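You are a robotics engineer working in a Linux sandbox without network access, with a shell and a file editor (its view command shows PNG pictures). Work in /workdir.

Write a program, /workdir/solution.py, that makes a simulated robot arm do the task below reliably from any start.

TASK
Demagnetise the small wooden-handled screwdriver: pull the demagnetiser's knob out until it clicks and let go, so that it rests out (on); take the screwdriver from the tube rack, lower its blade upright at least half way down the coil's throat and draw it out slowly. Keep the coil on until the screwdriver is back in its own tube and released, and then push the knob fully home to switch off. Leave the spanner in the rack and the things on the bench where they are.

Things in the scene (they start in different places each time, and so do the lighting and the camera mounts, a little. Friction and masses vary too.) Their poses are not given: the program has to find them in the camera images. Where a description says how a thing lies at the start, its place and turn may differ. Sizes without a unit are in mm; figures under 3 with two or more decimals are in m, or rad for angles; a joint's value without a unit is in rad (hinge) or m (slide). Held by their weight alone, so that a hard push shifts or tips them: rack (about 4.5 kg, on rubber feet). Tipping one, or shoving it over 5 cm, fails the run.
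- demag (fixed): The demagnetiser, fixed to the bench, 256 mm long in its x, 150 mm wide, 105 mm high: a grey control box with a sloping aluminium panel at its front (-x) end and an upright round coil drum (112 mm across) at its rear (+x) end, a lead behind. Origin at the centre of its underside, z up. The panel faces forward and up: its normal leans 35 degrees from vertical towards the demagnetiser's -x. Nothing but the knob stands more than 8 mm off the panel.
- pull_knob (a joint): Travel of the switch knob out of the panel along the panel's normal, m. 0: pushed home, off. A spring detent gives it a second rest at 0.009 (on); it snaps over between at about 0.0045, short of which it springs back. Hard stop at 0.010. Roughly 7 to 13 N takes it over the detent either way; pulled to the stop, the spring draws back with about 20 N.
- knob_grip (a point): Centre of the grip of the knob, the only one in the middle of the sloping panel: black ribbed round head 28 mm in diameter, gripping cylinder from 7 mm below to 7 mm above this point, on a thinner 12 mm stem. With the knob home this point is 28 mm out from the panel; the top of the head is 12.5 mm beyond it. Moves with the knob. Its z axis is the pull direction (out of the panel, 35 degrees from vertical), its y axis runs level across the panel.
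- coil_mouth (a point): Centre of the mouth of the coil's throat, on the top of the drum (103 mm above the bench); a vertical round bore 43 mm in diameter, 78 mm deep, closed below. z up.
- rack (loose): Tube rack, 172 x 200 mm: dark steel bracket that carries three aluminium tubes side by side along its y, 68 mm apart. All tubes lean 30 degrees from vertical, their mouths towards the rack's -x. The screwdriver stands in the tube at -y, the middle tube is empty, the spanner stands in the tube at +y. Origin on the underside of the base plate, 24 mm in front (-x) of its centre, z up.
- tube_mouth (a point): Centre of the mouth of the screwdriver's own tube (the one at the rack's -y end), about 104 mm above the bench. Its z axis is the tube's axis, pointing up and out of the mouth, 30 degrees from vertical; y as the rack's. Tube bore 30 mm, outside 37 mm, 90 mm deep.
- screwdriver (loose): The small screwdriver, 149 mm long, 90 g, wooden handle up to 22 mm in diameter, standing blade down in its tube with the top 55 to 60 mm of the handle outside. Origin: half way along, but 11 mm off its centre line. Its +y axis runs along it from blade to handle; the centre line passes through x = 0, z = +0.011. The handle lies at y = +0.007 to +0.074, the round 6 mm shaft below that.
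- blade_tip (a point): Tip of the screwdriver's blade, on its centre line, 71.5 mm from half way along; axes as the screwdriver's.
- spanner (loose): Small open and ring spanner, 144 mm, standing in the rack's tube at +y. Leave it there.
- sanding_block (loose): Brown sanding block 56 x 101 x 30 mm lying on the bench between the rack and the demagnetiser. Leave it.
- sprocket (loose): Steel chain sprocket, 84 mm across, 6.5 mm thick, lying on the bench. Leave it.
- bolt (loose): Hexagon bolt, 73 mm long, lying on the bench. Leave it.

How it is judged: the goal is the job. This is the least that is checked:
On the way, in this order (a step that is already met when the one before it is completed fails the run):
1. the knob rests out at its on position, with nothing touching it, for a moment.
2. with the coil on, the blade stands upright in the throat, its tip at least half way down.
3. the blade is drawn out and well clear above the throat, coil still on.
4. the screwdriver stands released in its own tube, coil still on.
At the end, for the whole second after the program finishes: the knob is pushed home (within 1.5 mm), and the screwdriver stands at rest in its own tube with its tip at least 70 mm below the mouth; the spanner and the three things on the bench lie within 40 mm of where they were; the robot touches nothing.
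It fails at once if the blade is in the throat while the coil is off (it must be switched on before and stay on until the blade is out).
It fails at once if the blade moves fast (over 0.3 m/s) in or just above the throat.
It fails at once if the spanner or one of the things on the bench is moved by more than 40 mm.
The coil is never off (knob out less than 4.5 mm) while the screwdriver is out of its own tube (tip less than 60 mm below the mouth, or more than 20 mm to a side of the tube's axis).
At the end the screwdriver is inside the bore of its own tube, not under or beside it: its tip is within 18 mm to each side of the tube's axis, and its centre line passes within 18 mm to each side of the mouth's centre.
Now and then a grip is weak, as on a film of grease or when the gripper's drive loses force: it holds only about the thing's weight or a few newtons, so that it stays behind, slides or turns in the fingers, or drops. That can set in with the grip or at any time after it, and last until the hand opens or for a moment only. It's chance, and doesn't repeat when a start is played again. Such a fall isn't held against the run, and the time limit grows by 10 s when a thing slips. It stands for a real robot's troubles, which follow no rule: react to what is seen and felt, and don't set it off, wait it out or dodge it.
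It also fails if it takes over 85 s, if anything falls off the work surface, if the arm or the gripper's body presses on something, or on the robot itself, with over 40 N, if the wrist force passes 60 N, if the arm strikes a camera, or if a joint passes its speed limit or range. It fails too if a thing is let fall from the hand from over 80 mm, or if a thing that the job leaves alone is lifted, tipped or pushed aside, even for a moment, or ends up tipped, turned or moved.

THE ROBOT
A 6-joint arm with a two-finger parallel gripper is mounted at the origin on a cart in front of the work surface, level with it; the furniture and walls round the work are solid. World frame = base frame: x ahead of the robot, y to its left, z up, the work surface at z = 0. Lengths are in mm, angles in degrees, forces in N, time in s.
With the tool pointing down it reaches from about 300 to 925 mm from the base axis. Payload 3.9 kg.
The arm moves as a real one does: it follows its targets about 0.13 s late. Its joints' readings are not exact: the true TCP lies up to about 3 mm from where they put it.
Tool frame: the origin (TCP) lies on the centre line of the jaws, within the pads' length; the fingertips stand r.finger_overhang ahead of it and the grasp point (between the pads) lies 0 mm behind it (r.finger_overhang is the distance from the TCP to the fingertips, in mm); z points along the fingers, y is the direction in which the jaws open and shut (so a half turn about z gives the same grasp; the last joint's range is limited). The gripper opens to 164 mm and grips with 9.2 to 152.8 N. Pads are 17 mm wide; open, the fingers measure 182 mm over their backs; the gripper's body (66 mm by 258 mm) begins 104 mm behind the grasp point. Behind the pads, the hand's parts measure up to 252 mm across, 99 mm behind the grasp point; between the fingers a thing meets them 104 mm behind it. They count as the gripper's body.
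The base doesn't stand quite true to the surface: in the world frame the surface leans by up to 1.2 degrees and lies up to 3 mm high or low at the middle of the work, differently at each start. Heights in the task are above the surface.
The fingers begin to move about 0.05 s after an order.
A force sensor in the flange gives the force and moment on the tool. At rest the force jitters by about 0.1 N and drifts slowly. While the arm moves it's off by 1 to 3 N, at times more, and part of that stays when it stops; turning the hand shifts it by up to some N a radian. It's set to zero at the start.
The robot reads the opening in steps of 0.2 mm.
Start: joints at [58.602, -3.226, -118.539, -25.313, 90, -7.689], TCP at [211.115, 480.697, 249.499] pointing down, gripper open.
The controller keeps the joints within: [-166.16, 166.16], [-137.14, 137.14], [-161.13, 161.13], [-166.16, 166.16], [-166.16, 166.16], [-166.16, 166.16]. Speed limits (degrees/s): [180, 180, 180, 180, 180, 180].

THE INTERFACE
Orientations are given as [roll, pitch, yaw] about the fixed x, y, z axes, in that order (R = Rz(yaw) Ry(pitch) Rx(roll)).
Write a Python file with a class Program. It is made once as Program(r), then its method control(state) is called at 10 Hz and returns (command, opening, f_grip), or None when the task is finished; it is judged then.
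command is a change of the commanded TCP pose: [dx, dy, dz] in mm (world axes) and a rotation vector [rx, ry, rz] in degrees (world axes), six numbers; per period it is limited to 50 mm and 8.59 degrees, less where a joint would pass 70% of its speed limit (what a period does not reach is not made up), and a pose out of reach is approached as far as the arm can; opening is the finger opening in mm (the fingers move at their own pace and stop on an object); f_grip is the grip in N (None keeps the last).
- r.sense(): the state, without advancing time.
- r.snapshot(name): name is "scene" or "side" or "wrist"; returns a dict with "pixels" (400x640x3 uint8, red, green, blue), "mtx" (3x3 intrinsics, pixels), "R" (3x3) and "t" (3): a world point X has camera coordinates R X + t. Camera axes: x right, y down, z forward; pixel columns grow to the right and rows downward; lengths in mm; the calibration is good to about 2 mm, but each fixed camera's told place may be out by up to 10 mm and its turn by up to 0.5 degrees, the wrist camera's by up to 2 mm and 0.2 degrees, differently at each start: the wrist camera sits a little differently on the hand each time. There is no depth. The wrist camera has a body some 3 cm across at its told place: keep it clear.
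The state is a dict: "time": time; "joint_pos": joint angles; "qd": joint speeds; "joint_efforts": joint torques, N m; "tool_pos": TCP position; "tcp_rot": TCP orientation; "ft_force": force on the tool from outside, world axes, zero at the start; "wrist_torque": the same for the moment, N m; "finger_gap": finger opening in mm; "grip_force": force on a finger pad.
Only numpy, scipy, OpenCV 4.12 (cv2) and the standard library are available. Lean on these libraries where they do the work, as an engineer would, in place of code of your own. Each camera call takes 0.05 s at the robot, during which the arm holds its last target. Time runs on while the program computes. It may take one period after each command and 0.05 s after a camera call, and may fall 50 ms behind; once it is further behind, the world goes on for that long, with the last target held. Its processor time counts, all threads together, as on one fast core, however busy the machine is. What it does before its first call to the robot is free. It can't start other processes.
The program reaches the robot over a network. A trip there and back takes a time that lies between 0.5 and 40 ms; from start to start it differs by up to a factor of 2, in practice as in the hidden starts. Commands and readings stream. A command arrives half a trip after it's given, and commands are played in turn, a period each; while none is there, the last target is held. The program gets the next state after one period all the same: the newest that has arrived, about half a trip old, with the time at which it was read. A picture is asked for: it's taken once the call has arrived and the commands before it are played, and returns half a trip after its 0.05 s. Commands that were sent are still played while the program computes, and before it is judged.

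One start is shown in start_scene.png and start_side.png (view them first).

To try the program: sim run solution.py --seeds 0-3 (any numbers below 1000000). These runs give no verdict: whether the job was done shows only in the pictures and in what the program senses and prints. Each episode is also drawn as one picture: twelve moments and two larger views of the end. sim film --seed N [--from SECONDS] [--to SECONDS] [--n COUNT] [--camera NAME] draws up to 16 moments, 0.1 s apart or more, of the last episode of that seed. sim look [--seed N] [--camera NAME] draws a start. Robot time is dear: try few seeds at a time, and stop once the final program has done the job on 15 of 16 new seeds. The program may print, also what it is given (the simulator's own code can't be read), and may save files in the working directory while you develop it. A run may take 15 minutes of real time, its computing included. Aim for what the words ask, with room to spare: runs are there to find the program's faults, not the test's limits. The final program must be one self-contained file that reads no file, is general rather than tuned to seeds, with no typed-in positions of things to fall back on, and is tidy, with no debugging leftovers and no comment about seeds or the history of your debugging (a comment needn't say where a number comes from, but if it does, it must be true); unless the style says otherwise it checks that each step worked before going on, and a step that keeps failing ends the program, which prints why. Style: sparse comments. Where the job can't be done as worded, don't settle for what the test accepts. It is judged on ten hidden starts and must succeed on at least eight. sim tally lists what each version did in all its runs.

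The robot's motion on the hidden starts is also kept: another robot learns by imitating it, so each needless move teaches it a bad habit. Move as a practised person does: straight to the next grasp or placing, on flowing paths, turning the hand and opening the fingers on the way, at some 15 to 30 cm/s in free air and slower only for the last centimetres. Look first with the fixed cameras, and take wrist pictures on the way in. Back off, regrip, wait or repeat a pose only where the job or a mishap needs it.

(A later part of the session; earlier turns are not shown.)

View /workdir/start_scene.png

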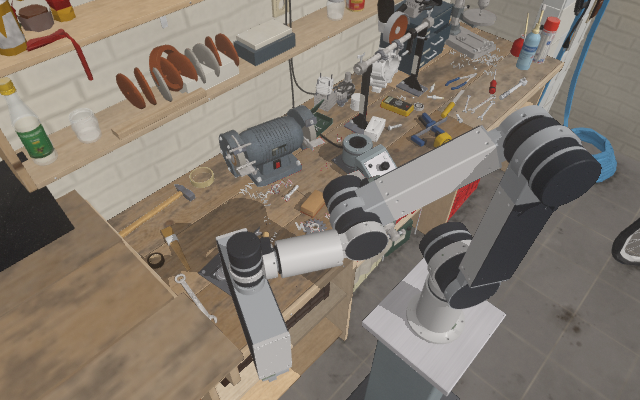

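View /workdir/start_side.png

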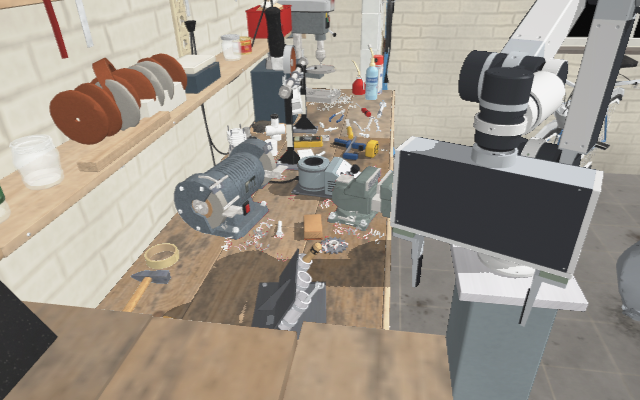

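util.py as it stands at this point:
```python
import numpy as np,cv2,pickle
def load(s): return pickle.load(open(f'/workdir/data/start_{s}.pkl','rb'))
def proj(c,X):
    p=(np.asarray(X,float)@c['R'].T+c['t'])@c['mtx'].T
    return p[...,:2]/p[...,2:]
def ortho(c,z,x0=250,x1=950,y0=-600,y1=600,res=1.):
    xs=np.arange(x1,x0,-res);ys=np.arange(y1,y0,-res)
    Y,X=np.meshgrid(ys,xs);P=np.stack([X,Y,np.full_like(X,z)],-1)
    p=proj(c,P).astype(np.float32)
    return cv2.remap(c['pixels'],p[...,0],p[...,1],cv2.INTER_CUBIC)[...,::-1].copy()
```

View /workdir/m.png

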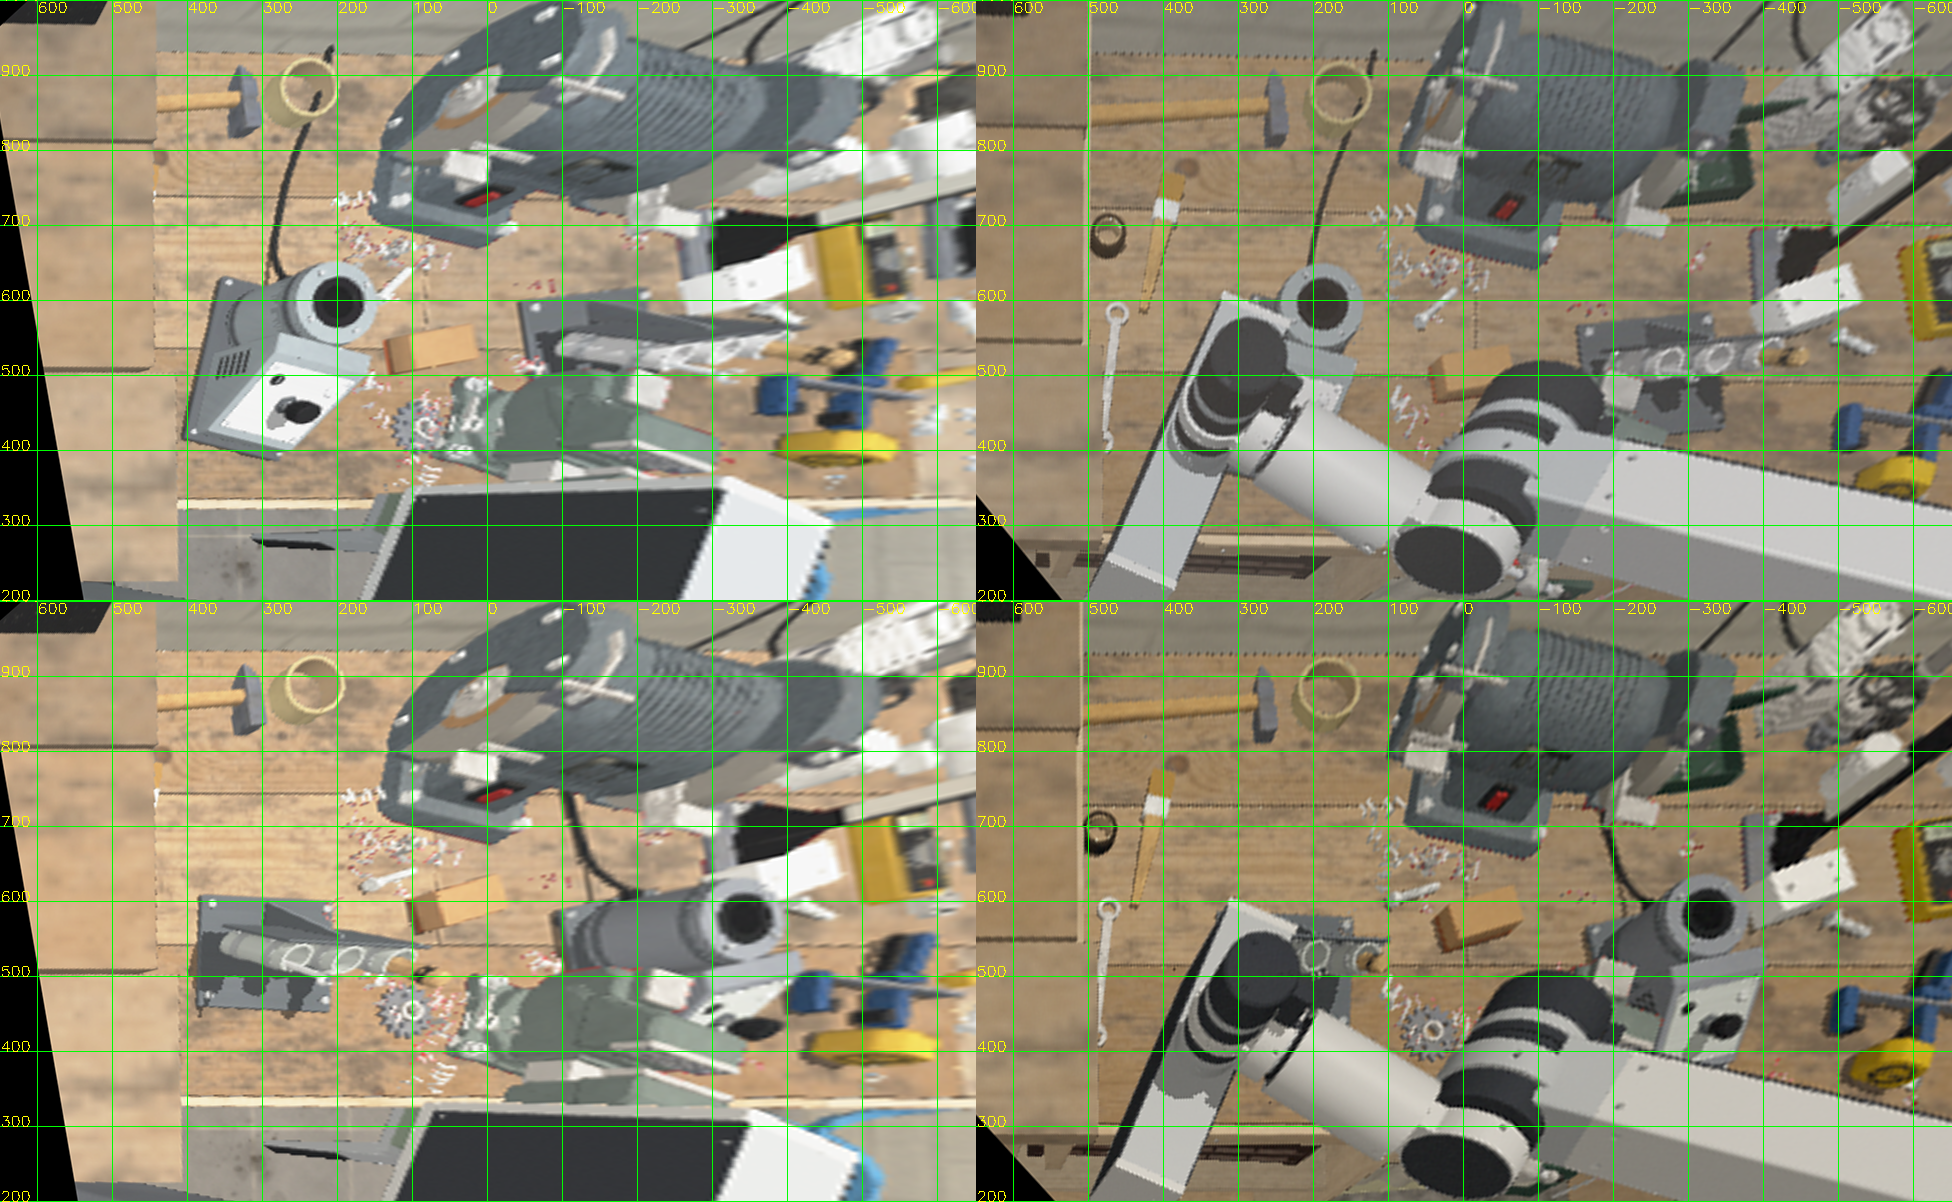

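```bash
cd /workdir; cat > tour.py <<'E'
import numpy as np, pickle
from scipy.spatial.transform import Rotation as Rot
def ori(tilt,yaw): return Rot.from_euler('z',yaw,degrees=True)*Rot.from_euler('y',-tilt,degrees=True)*Rot.from_euler('x',180,degrees=True)
class Program:
    def __init__(s,r):
        s.r=r; st=r.sense(); s.p=st['tool_pos'].copy(); s.R=Rot.from_euler('xyz',st['tcp_rot'],degrees=True)
        s.log=[];s.pics=[];s.g=s.run();s.op=60
    def go(s,p,R,T):
        p0,R0=s.p.copy(),s.R;n=int(T*10);rv=(R*R0.inv()).as_rotvec()
        for i in range(1,n+1):
            u=i/n;u=u*u*(3-2*u);pp=p0+u*(np.array(p)-p0);RR=Rot.from_rotvec(rv*u)*R0
            c=np.r_[pp-s.p,(RR*s.R.inv()).as_rotvec(degrees=True)];s.p,s.R=pp,RR
            yield c
        for i in range(4): yield np.zeros(6)
        d={n:s.r.snapshot(n) for n in ('wrist','side','scene')};d['st']=s.r.sense();s.pics.append(d)
    def run(s):
        yield from s.go([400,280,260],ori(10,10),2)
        yield from s.go([400,250,220],ori(30,0),1.2)
        yield from s.go([470,230,200],ori(20,-10),1.2)
        yield from s.go([560,220,230],ori(0,10),1.2)
        yield from s.go([500,0,300],ori(10,0),1.5)
        yield from s.go([420,-330,260],ori(10,0),2)
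        yield from s.go([400,-350,220],ori(30,0),1.2)
        yield from s.go([470,-330,200],ori(20,10),1.2)
        yield from s.go([560,-320,230],ori(0,-10),1.2)
    def control(s,st):
        s.log.append((st,s.p.copy(),s.R.as_matrix()))
        c=next(s.g,None)
        if c is None:
            pickle.dump((s.log,s.pics),open('/workdir/data/new.pkl','wb'));return None
        return c,s.op,40
E
for s in 0 1; do sim run tour.py --seeds $s; mv data/new.pkl data/tour_$s.pkl; done
python3 -c "
from util import *
for s in (0,1):
    log,pics=pickle.load(open(f'data/tour_{s}.pkl','rb'))
    o=[p['wrist']['pixels'][...,::-1] for p in pics]
    cv2.imwrite(f't{s}.png',np.vstack([np.hstack(o[i*3:i*3+3]) for i in range(3)]))
    for p in pics: print(p['st']['joint_pos'].round(1),p['st']['tool_pos'].round(1),p['st']['ft_force'].round(1))
o=[p['side']['pixels'][...,::-1] for p in pics]
cv2.imwrite(f'm.png',np.vstack([np.hstack(o[i*3:i*3+3]) for i in range(3)]))
"
```

View /workdir/t0.png

View /workdir/t1.png

View /workdir/m.png

```text
seed 0: ran (19.62 s)
  peaks (forces smoothed over 0.04 s; joint_speed as a share of its limit): {'wrist_N': 1.22, 'joint_speed': 0.35}
seed 0 drawn, picture: /workdir/pics/film_23_0.png
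1 run
seed 1: ran (19.47 s)
  peaks (forces smoothed over 0.04 s; joint_speed as a share of its limit): {'wrist_N': 1.24, 'joint_speed': 0.35}
seed 1 drawn, picture: /workdir/pics/film_24_1.png
1 run
[  28.7  -12.8 -131.8  -38.6   86.8   18.4] [400.1 280.4 260.5] [ 5.6 -4.2  0.8]
[  33.3   -1.4 -154.9  -89.3   74.    29.7] [400.2 250.3 220.5] [ 5.8 -5.7  4.1]
[  24.7    1.7 -141.2  -69.6   78.7   33.1] [470.1 230.4 200.4] [ 6.2 -7.2  2.5]
[  14.8    8.3 -109.8  -28.2   90.     4.8] [560.1 220.4 230.5] [ 6.2 -4.4 -0.5]
[  -8.9  -14.6 -126.2  -31.6   91.6   -8.8] [5.002e+02 4.000e-01 3.004e+02] [ 6.7 -6.   1.3]
[ -49.9   -6.  -124.4  -34.9   97.7  -49.5] [ 420.2 -329.6  260.4] [ 6.7 -5.5  1.5]
[ -63.5   -1.8 -142.9  -65.6  116.6  -60. ] [ 400.3 -349.7  220.5] [ 5.5 -6.2  4.3]
[ -51.1    5.1 -131.1  -56.2  107.5  -59.5] [ 470.1 -329.7  200.4] [ 5.5 -4.9  2.7]
[ -36.    13.8 -103.   -26.8   90.   -26. ] [ 560.1 -319.7  230.4] [ 6.4 -7.7  0.1]
[  28.7  -12.8 -131.8  -38.6   86.8   18.4] [400.2 280.4 260.5] [-6.2 -0.4 -1.2]
[  33.3   -1.4 -154.9  -89.3   74.    29.7] [400.3 250.4 220.6] [-8.   0.1 -1.5]
[  24.7    1.7 -141.2  -69.6   78.7   33. ] [470.2 230.4 200.5] [-8.6  0.6 -1. ]
[  14.8    8.3 -109.8  -28.2   90.     4.8] [560.2 220.4 230.5] [-5.3 -0.4 -0.1]
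[  -8.9  -14.6 -126.2  -31.6   91.5   -8.8] [5.002e+02 4.000e-01 3.004e+02] [-6.9  0.2 -0.4]
[ -49.9   -6.  -124.4  -34.9   97.7  -49.5] [ 420.3 -329.6  260.5] [-6.8  0.1  0.1]
[ -63.5   -1.8 -142.9  -65.6  116.6  -60.1] [ 400.3 -349.6  220.6] [-7.5  0.2 -1.4]
[ -51.1    5.1 -131.1  -56.2  107.5  -59.5] [ 470.2 -329.7  200.5] [-7.2 -1.  -1.2]
[ -36.    13.7 -103.   -26.8   90.   -26. ] [ 560.1 -319.7  230.5] [-7.1  0.5 -0.1]
```

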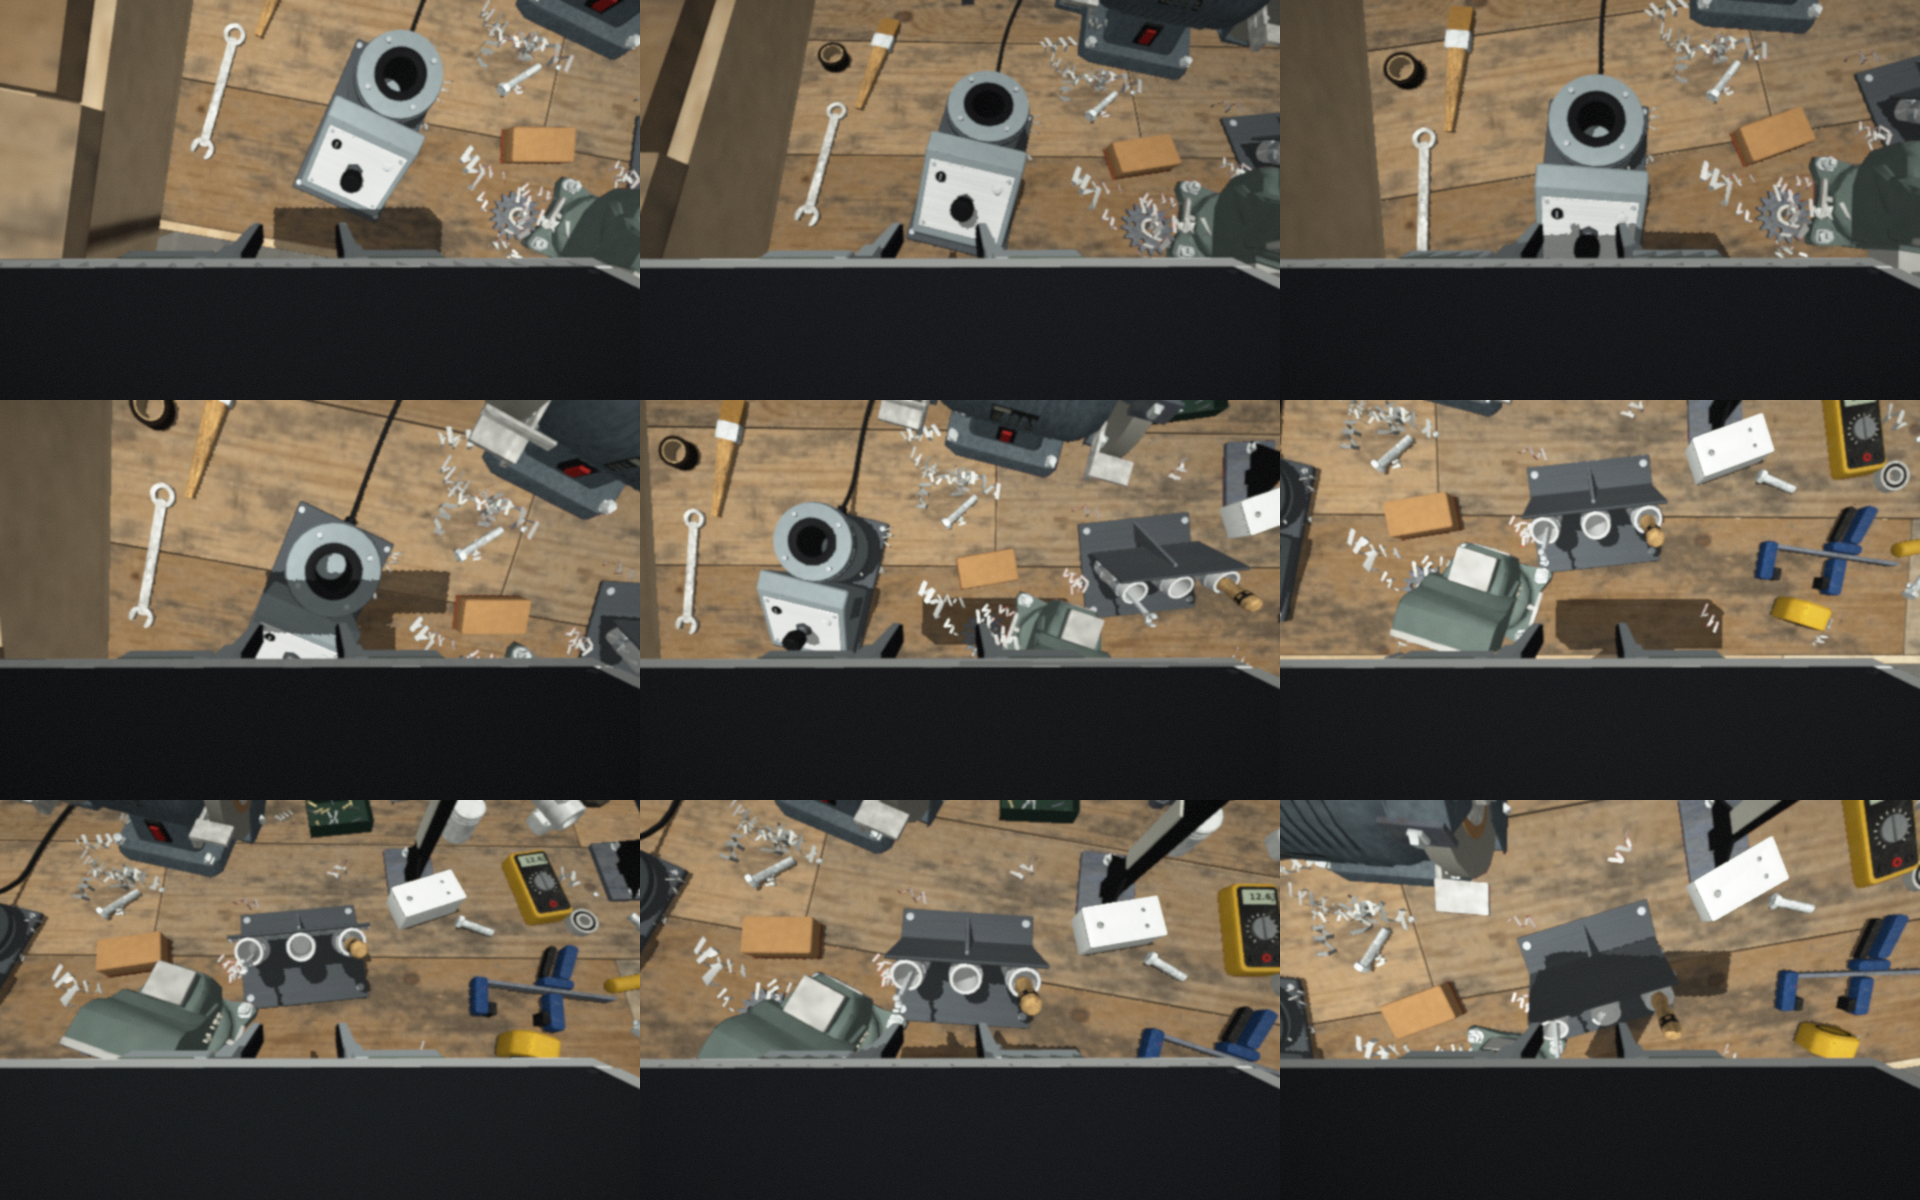

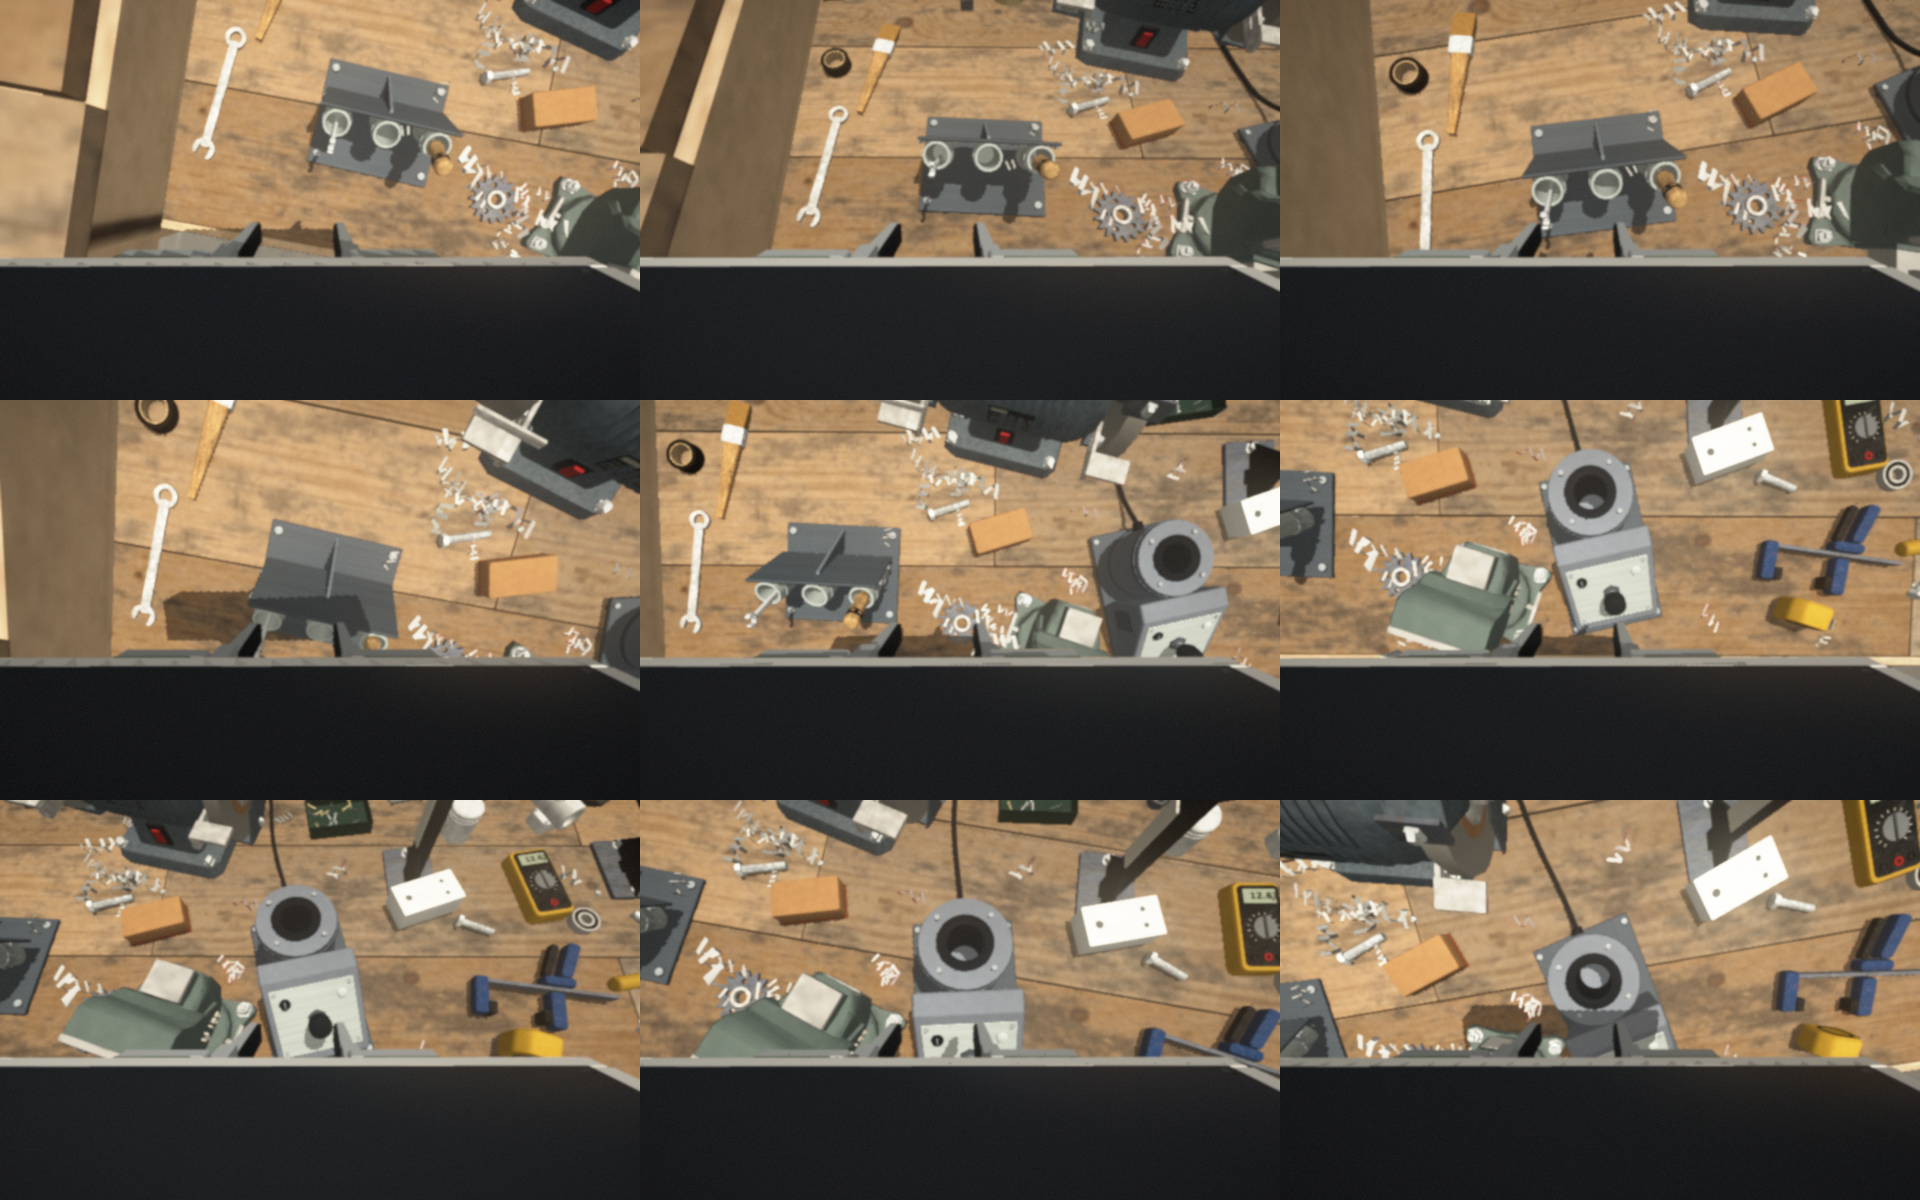

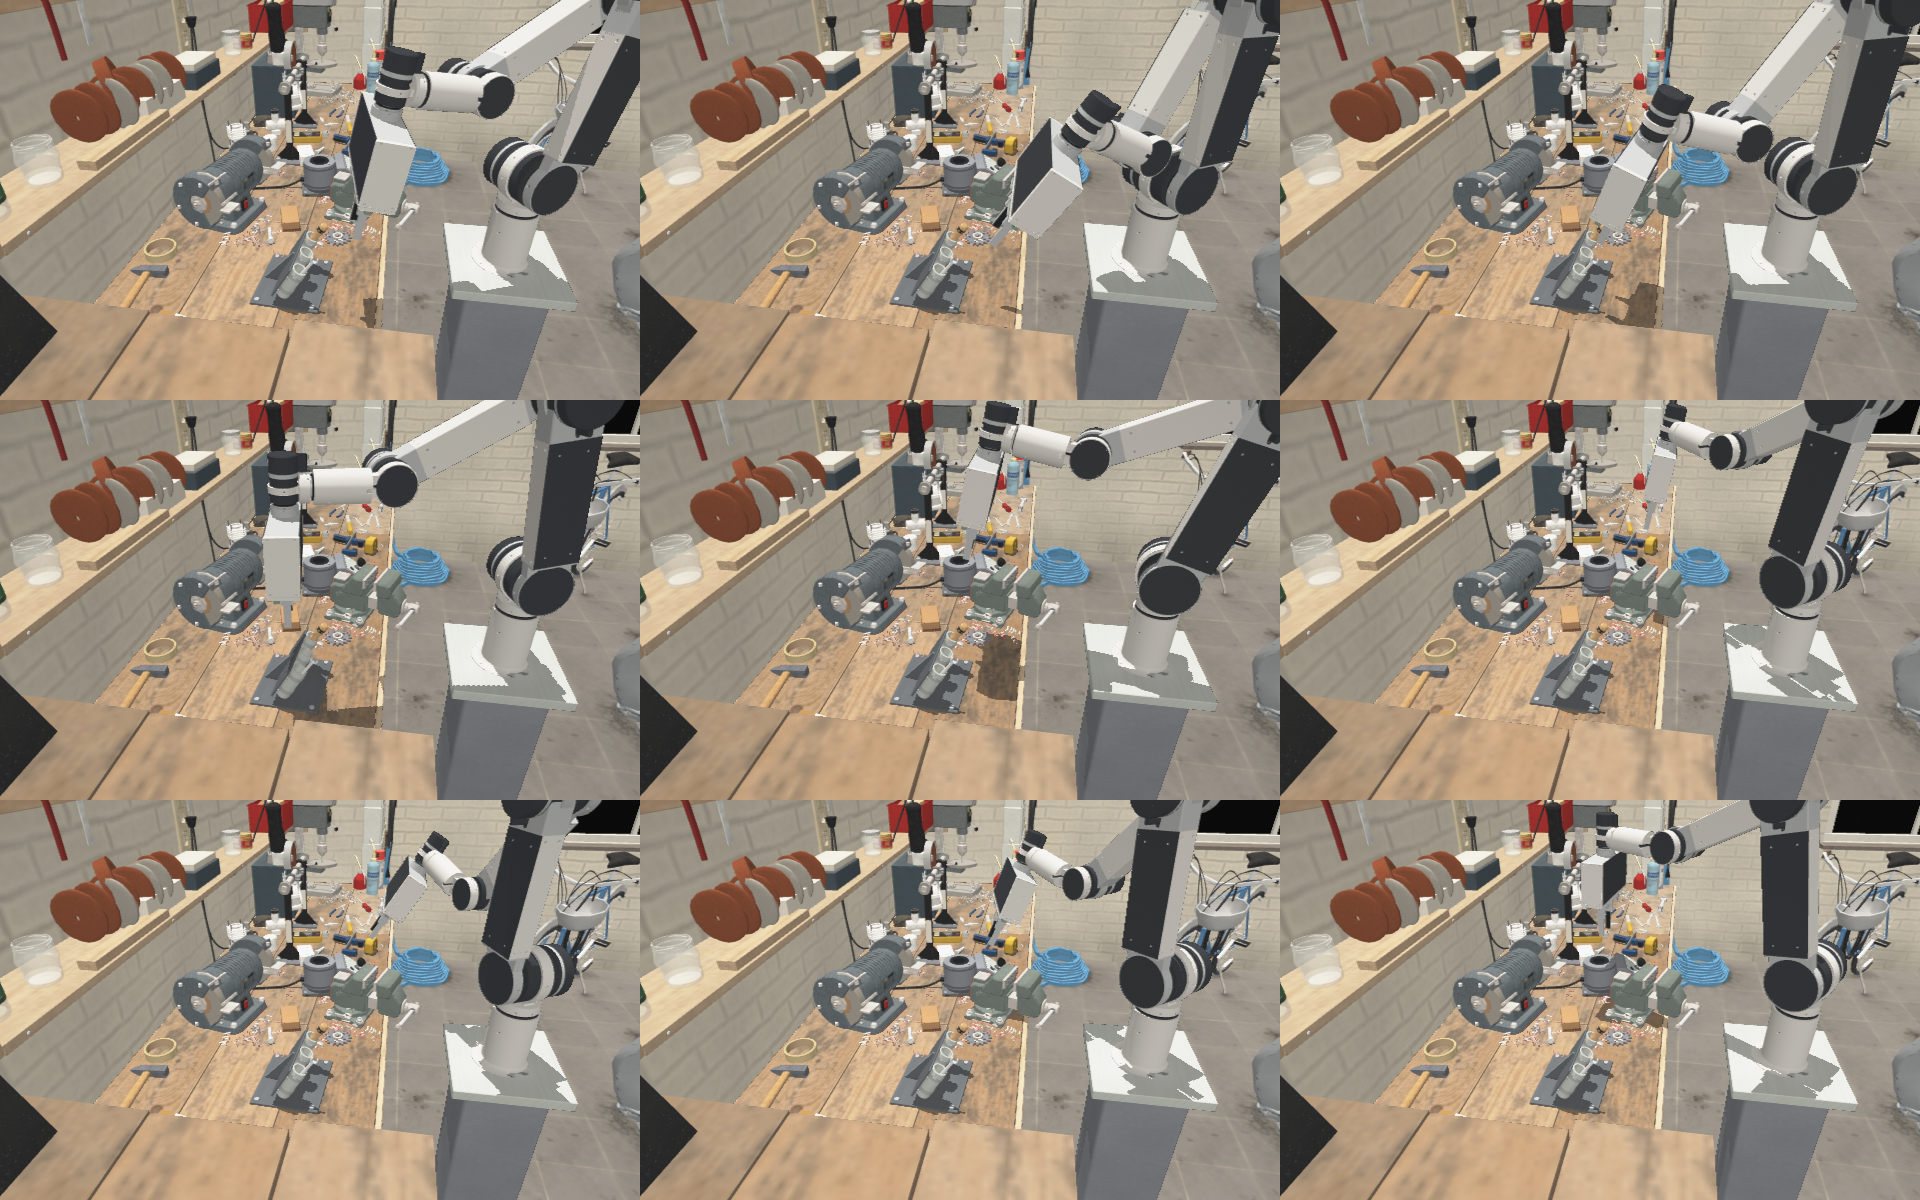

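```bash
cd /workdir; cat > kin.py <<'E'
from util import *
from scipy.spatial.transform import Rotation as Rot
from scipy.optimize import least_squares
log,pics=pickle.load(open('data/tour_0.pkl','rb'))
Q=np.array([l[0]['joint_pos'] for l in log]);P=np.array([l[0]['tool_pos'] for l in log]);E=Rot.from_euler('xyz',[l[0]['tcp_rot'] for l in log],degrees=True)
def r(a,q): return Rot.from_euler(a,q,degrees=True)
R1=r('z',Q[:,0]);R2=R1*r('y',Q[:,1]);R3=R2*r('y',-Q[:,2]);R4=R3*r('y',Q[:,3])
for s5 in (1,-1):
  for s6 in (1,-1):
    R5=R4*r('z',s5*(Q[:,4]-90));R6=R5*r('x',s6*Q[:,5])
    d=(R6.inv()*E);print(s5,s6,np.degrees((d*d[0].inv()).magnitude().max()),d[0].as_matrix().round(2).tolist())
    if (d*d[0].inv()).magnitude().max()<.02:
        A=np.concatenate([np.tile([[0],[0],[1.]],(len(Q),1,1)),R1.as_matrix()[:,:,:2],R2.as_matrix()[:,:,[0,2]],R3.as_matrix()[:,:,[0,2]],R4.as_matrix()[:,:,[0,2]],R5.as_matrix()[:,:,[0,1]]],2).reshape(-1,11)
        x=np.linalg.lstsq(A,P.ravel(),rcond=None)[0];print(x.round(2),np.abs(A@x-P.ravel()).max())
for p in pics:
    st=p['st'];R=Rot.from_euler('xyz',st['tcp_rot'],degrees=True).as_matrix();c=p['wrist']
    print((R.T@(-c['R'].T@c['t']-st['tool_pos'])).round(2),Rot.from_matrix(R.T@c['R'].T).as_euler('xyz',degrees=True).round(2),st['time'])
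for l in log[:30]: print(l[0]['time'],l[0]['tool_pos'].round(1),l[1].round(1),l[0]['ft_force'].round(1),l[0]['finger_gap'])
E
python3 kin.py
```

```text
1 1 5.916416983066291e-14 [[0.0, -0.0, 1.0], [0.0, -1.0, -0.0], [1.0, 0.0, -0.0]]
[273.52   0.    70.23   0.   422.98   0.   355.59   0.   222.65 294.29
  -0.  ] 9.663381206337363e-13
1 -1 104.7193532323667 [[0.0, -0.0, 1.0], [0.27, -0.96, -0.0], [0.96, 0.27, -0.0]]
-1 1 53.26104334810812 [[-0.0, 0.0, 1.0], [-0.0, -1.0, 0.0], [1.0, 0.0, 0.0]]
-1 -1 113.82504856997856 [[-0.0, 0.0, 1.0], [0.27, -0.96, 0.0], [0.96, 0.27, -0.0]]
[  80.61   17.99 -222.95] [-1.331e+01  3.000e-02  9.010e+01] 2.6167
[  80.72   18.1  -222.99] [-1.331e+01  4.000e-02  9.012e+01] 4.4417
[  80.59   17.98 -222.95] [-1.331e+01  4.000e-02  9.010e+01] 6.2583
[  80.56   18.04 -222.92] [-1.331e+01  4.000e-02  9.011e+01] 8.0833
[  80.66   17.98 -222.92] [-1.331e+01  4.000e-02  9.010e+01] 10.2083
[  80.64   17.93 -222.95] [-1.331e+01  4.000e-02  9.010e+01] 12.8333
[  80.71   18.   -223.06] [-1.331e+01  5.000e-02  9.009e+01] 14.6583
[  80.61   18.01 -222.99] [-1.331e+01  5.000e-02  9.011e+01] 16.4833
[  80.58   17.96 -222.9 ] [-1.331e+01  4.000e-02  9.010e+01] 18.3083
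0.0 [210.9 480.4 249.1] [210.9 480.4 249.1] [0. 0. 0.] 164.052
0.0917 [210.9 480.3 249.1] [212.3 478.9 249.1] [-0.4  0.   0.1] 162.967
0.1917 [211.8 479.7 249.6] [216.2 474.7 249.4] [-0.9  1.   0.1] 151.46599999999998
0.2917 [214.6 476.7 249.8] [222.4 468.2 249.7] [-0.5  0.2 -0.5] 136.927
0.3917 [219.9 471.3 250. ] [230.6 459.5 250.2] [-1.   0.8  0.5] 122.17099999999999
0.4917 [227.3 463.5 250.5] [240.5 449.1 250.8] [-0.1  1.1  0.1] 107.198
0.5917 [236.5 453.9 251. ] [251.8 437.1 251.4] [-0.3  1.  -0.9] 92.225
0.6917 [247.2 442.7 251.7] [264.2 423.9 252.1] [0.  0.7 0.1] 77.469
0.7917 [259.1 430.2 252.4] [277.5 409.8 252.9] [ 1.1  0.5 -0.2] 63.797999999999995
0.8917 [271.9 416.6 253.1] [291.3 395.2 253.7] [ 1.8 -0.6 -0.7] 60.543
0.9917 [285.5 402.3 253.9] [305.5 380.2 254.5] [ 2.7 -0.3 -0.1] 60.108999999999995
1.0917 [299.4 387.5 254.7] [319.6 365.2 255.3] [ 3.  -0.9  0.5] 60.108999999999995
1.1917 [313.5 372.6 255.5] [333.4 350.5 256.1] [ 3.7 -1.6  0.5] 60.108999999999995
1.2917 [327.3 357.8 256.3] [346.7 336.5 256.9] [ 3.3 -2.6  0.6] 60.108999999999995
1.3917 [340.8 343.5 257. ] [359.2 323.3 257.6] [ 4.3 -1.8  0.3] 60.108999999999995
1.4917 [353.5 329.9 257.8] [370.5 311.3 258.3] [ 5.3 -2.7  0.9] 60.108999999999995
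1.5917 [365.3 317.4 258.5] [380.3 300.8 258.9] [ 5.1 -2.8  1.3] 60.108999999999995
1.6917 [375.8 306.3 259.1] [388.5 292.2 259.3] [ 5.3 -4.3  0.6] 60.108999999999995
1.7917 [384.7 296.8 259.7] [394.7 285.6 259.7] [ 5.4 -4.   0.7] 60.108999999999995
1.8917 [391.7 289.4 260.5] [398.6 281.5 259.9] [ 6.7 -4.4  1.5] 59.891999999999996
1.9917 [396.6 284.2 260.7] [400. 280. 260.] [ 6.4 -4.5  1.1] 59.891999999999996
2.0917 [399.1 281.5 260.7] [400. 280. 260.] [ 6.  -4.9  0.8] 59.891999999999996
2.1917 [399.9 280.6 260.6] [400. 280. 260.] [ 5.6 -4.5  0.7] 59.891999999999996
2.2917 [400.1 280.5 260.5] [400. 280. 260.] [ 5.2 -3.9  0.8] 59.891999999999996
2.3917 [400.1 280.4 260.5] [400. 280. 260.] [ 5.6 -4.3  0.5] 59.891999999999996
2.7167 [400.2 280.3 260.4] [400.  279.4 259.2] [ 5.7 -3.7  1. ] 59.891999999999996
2.8167 [400.5 279.7 259.6] [400.  277.8 257. ] [ 6.5 -4.6  1.7] 59.891999999999996
2.9167 [400.6 278.3 257.7] [400.  275.3 253.8] [ 6.7 -4.1  1.8] 59.891999999999996
3.0167 [400.7 276.2 255. ] [400.  272.2 249.6] [ 5.9 -5.4  2.5] 59.891999999999996
3.1167 [400.8 273.5 251.5] [400.  268.7 245. ] [ 6.5 -4.9  2.2] 59.891999999999996
```

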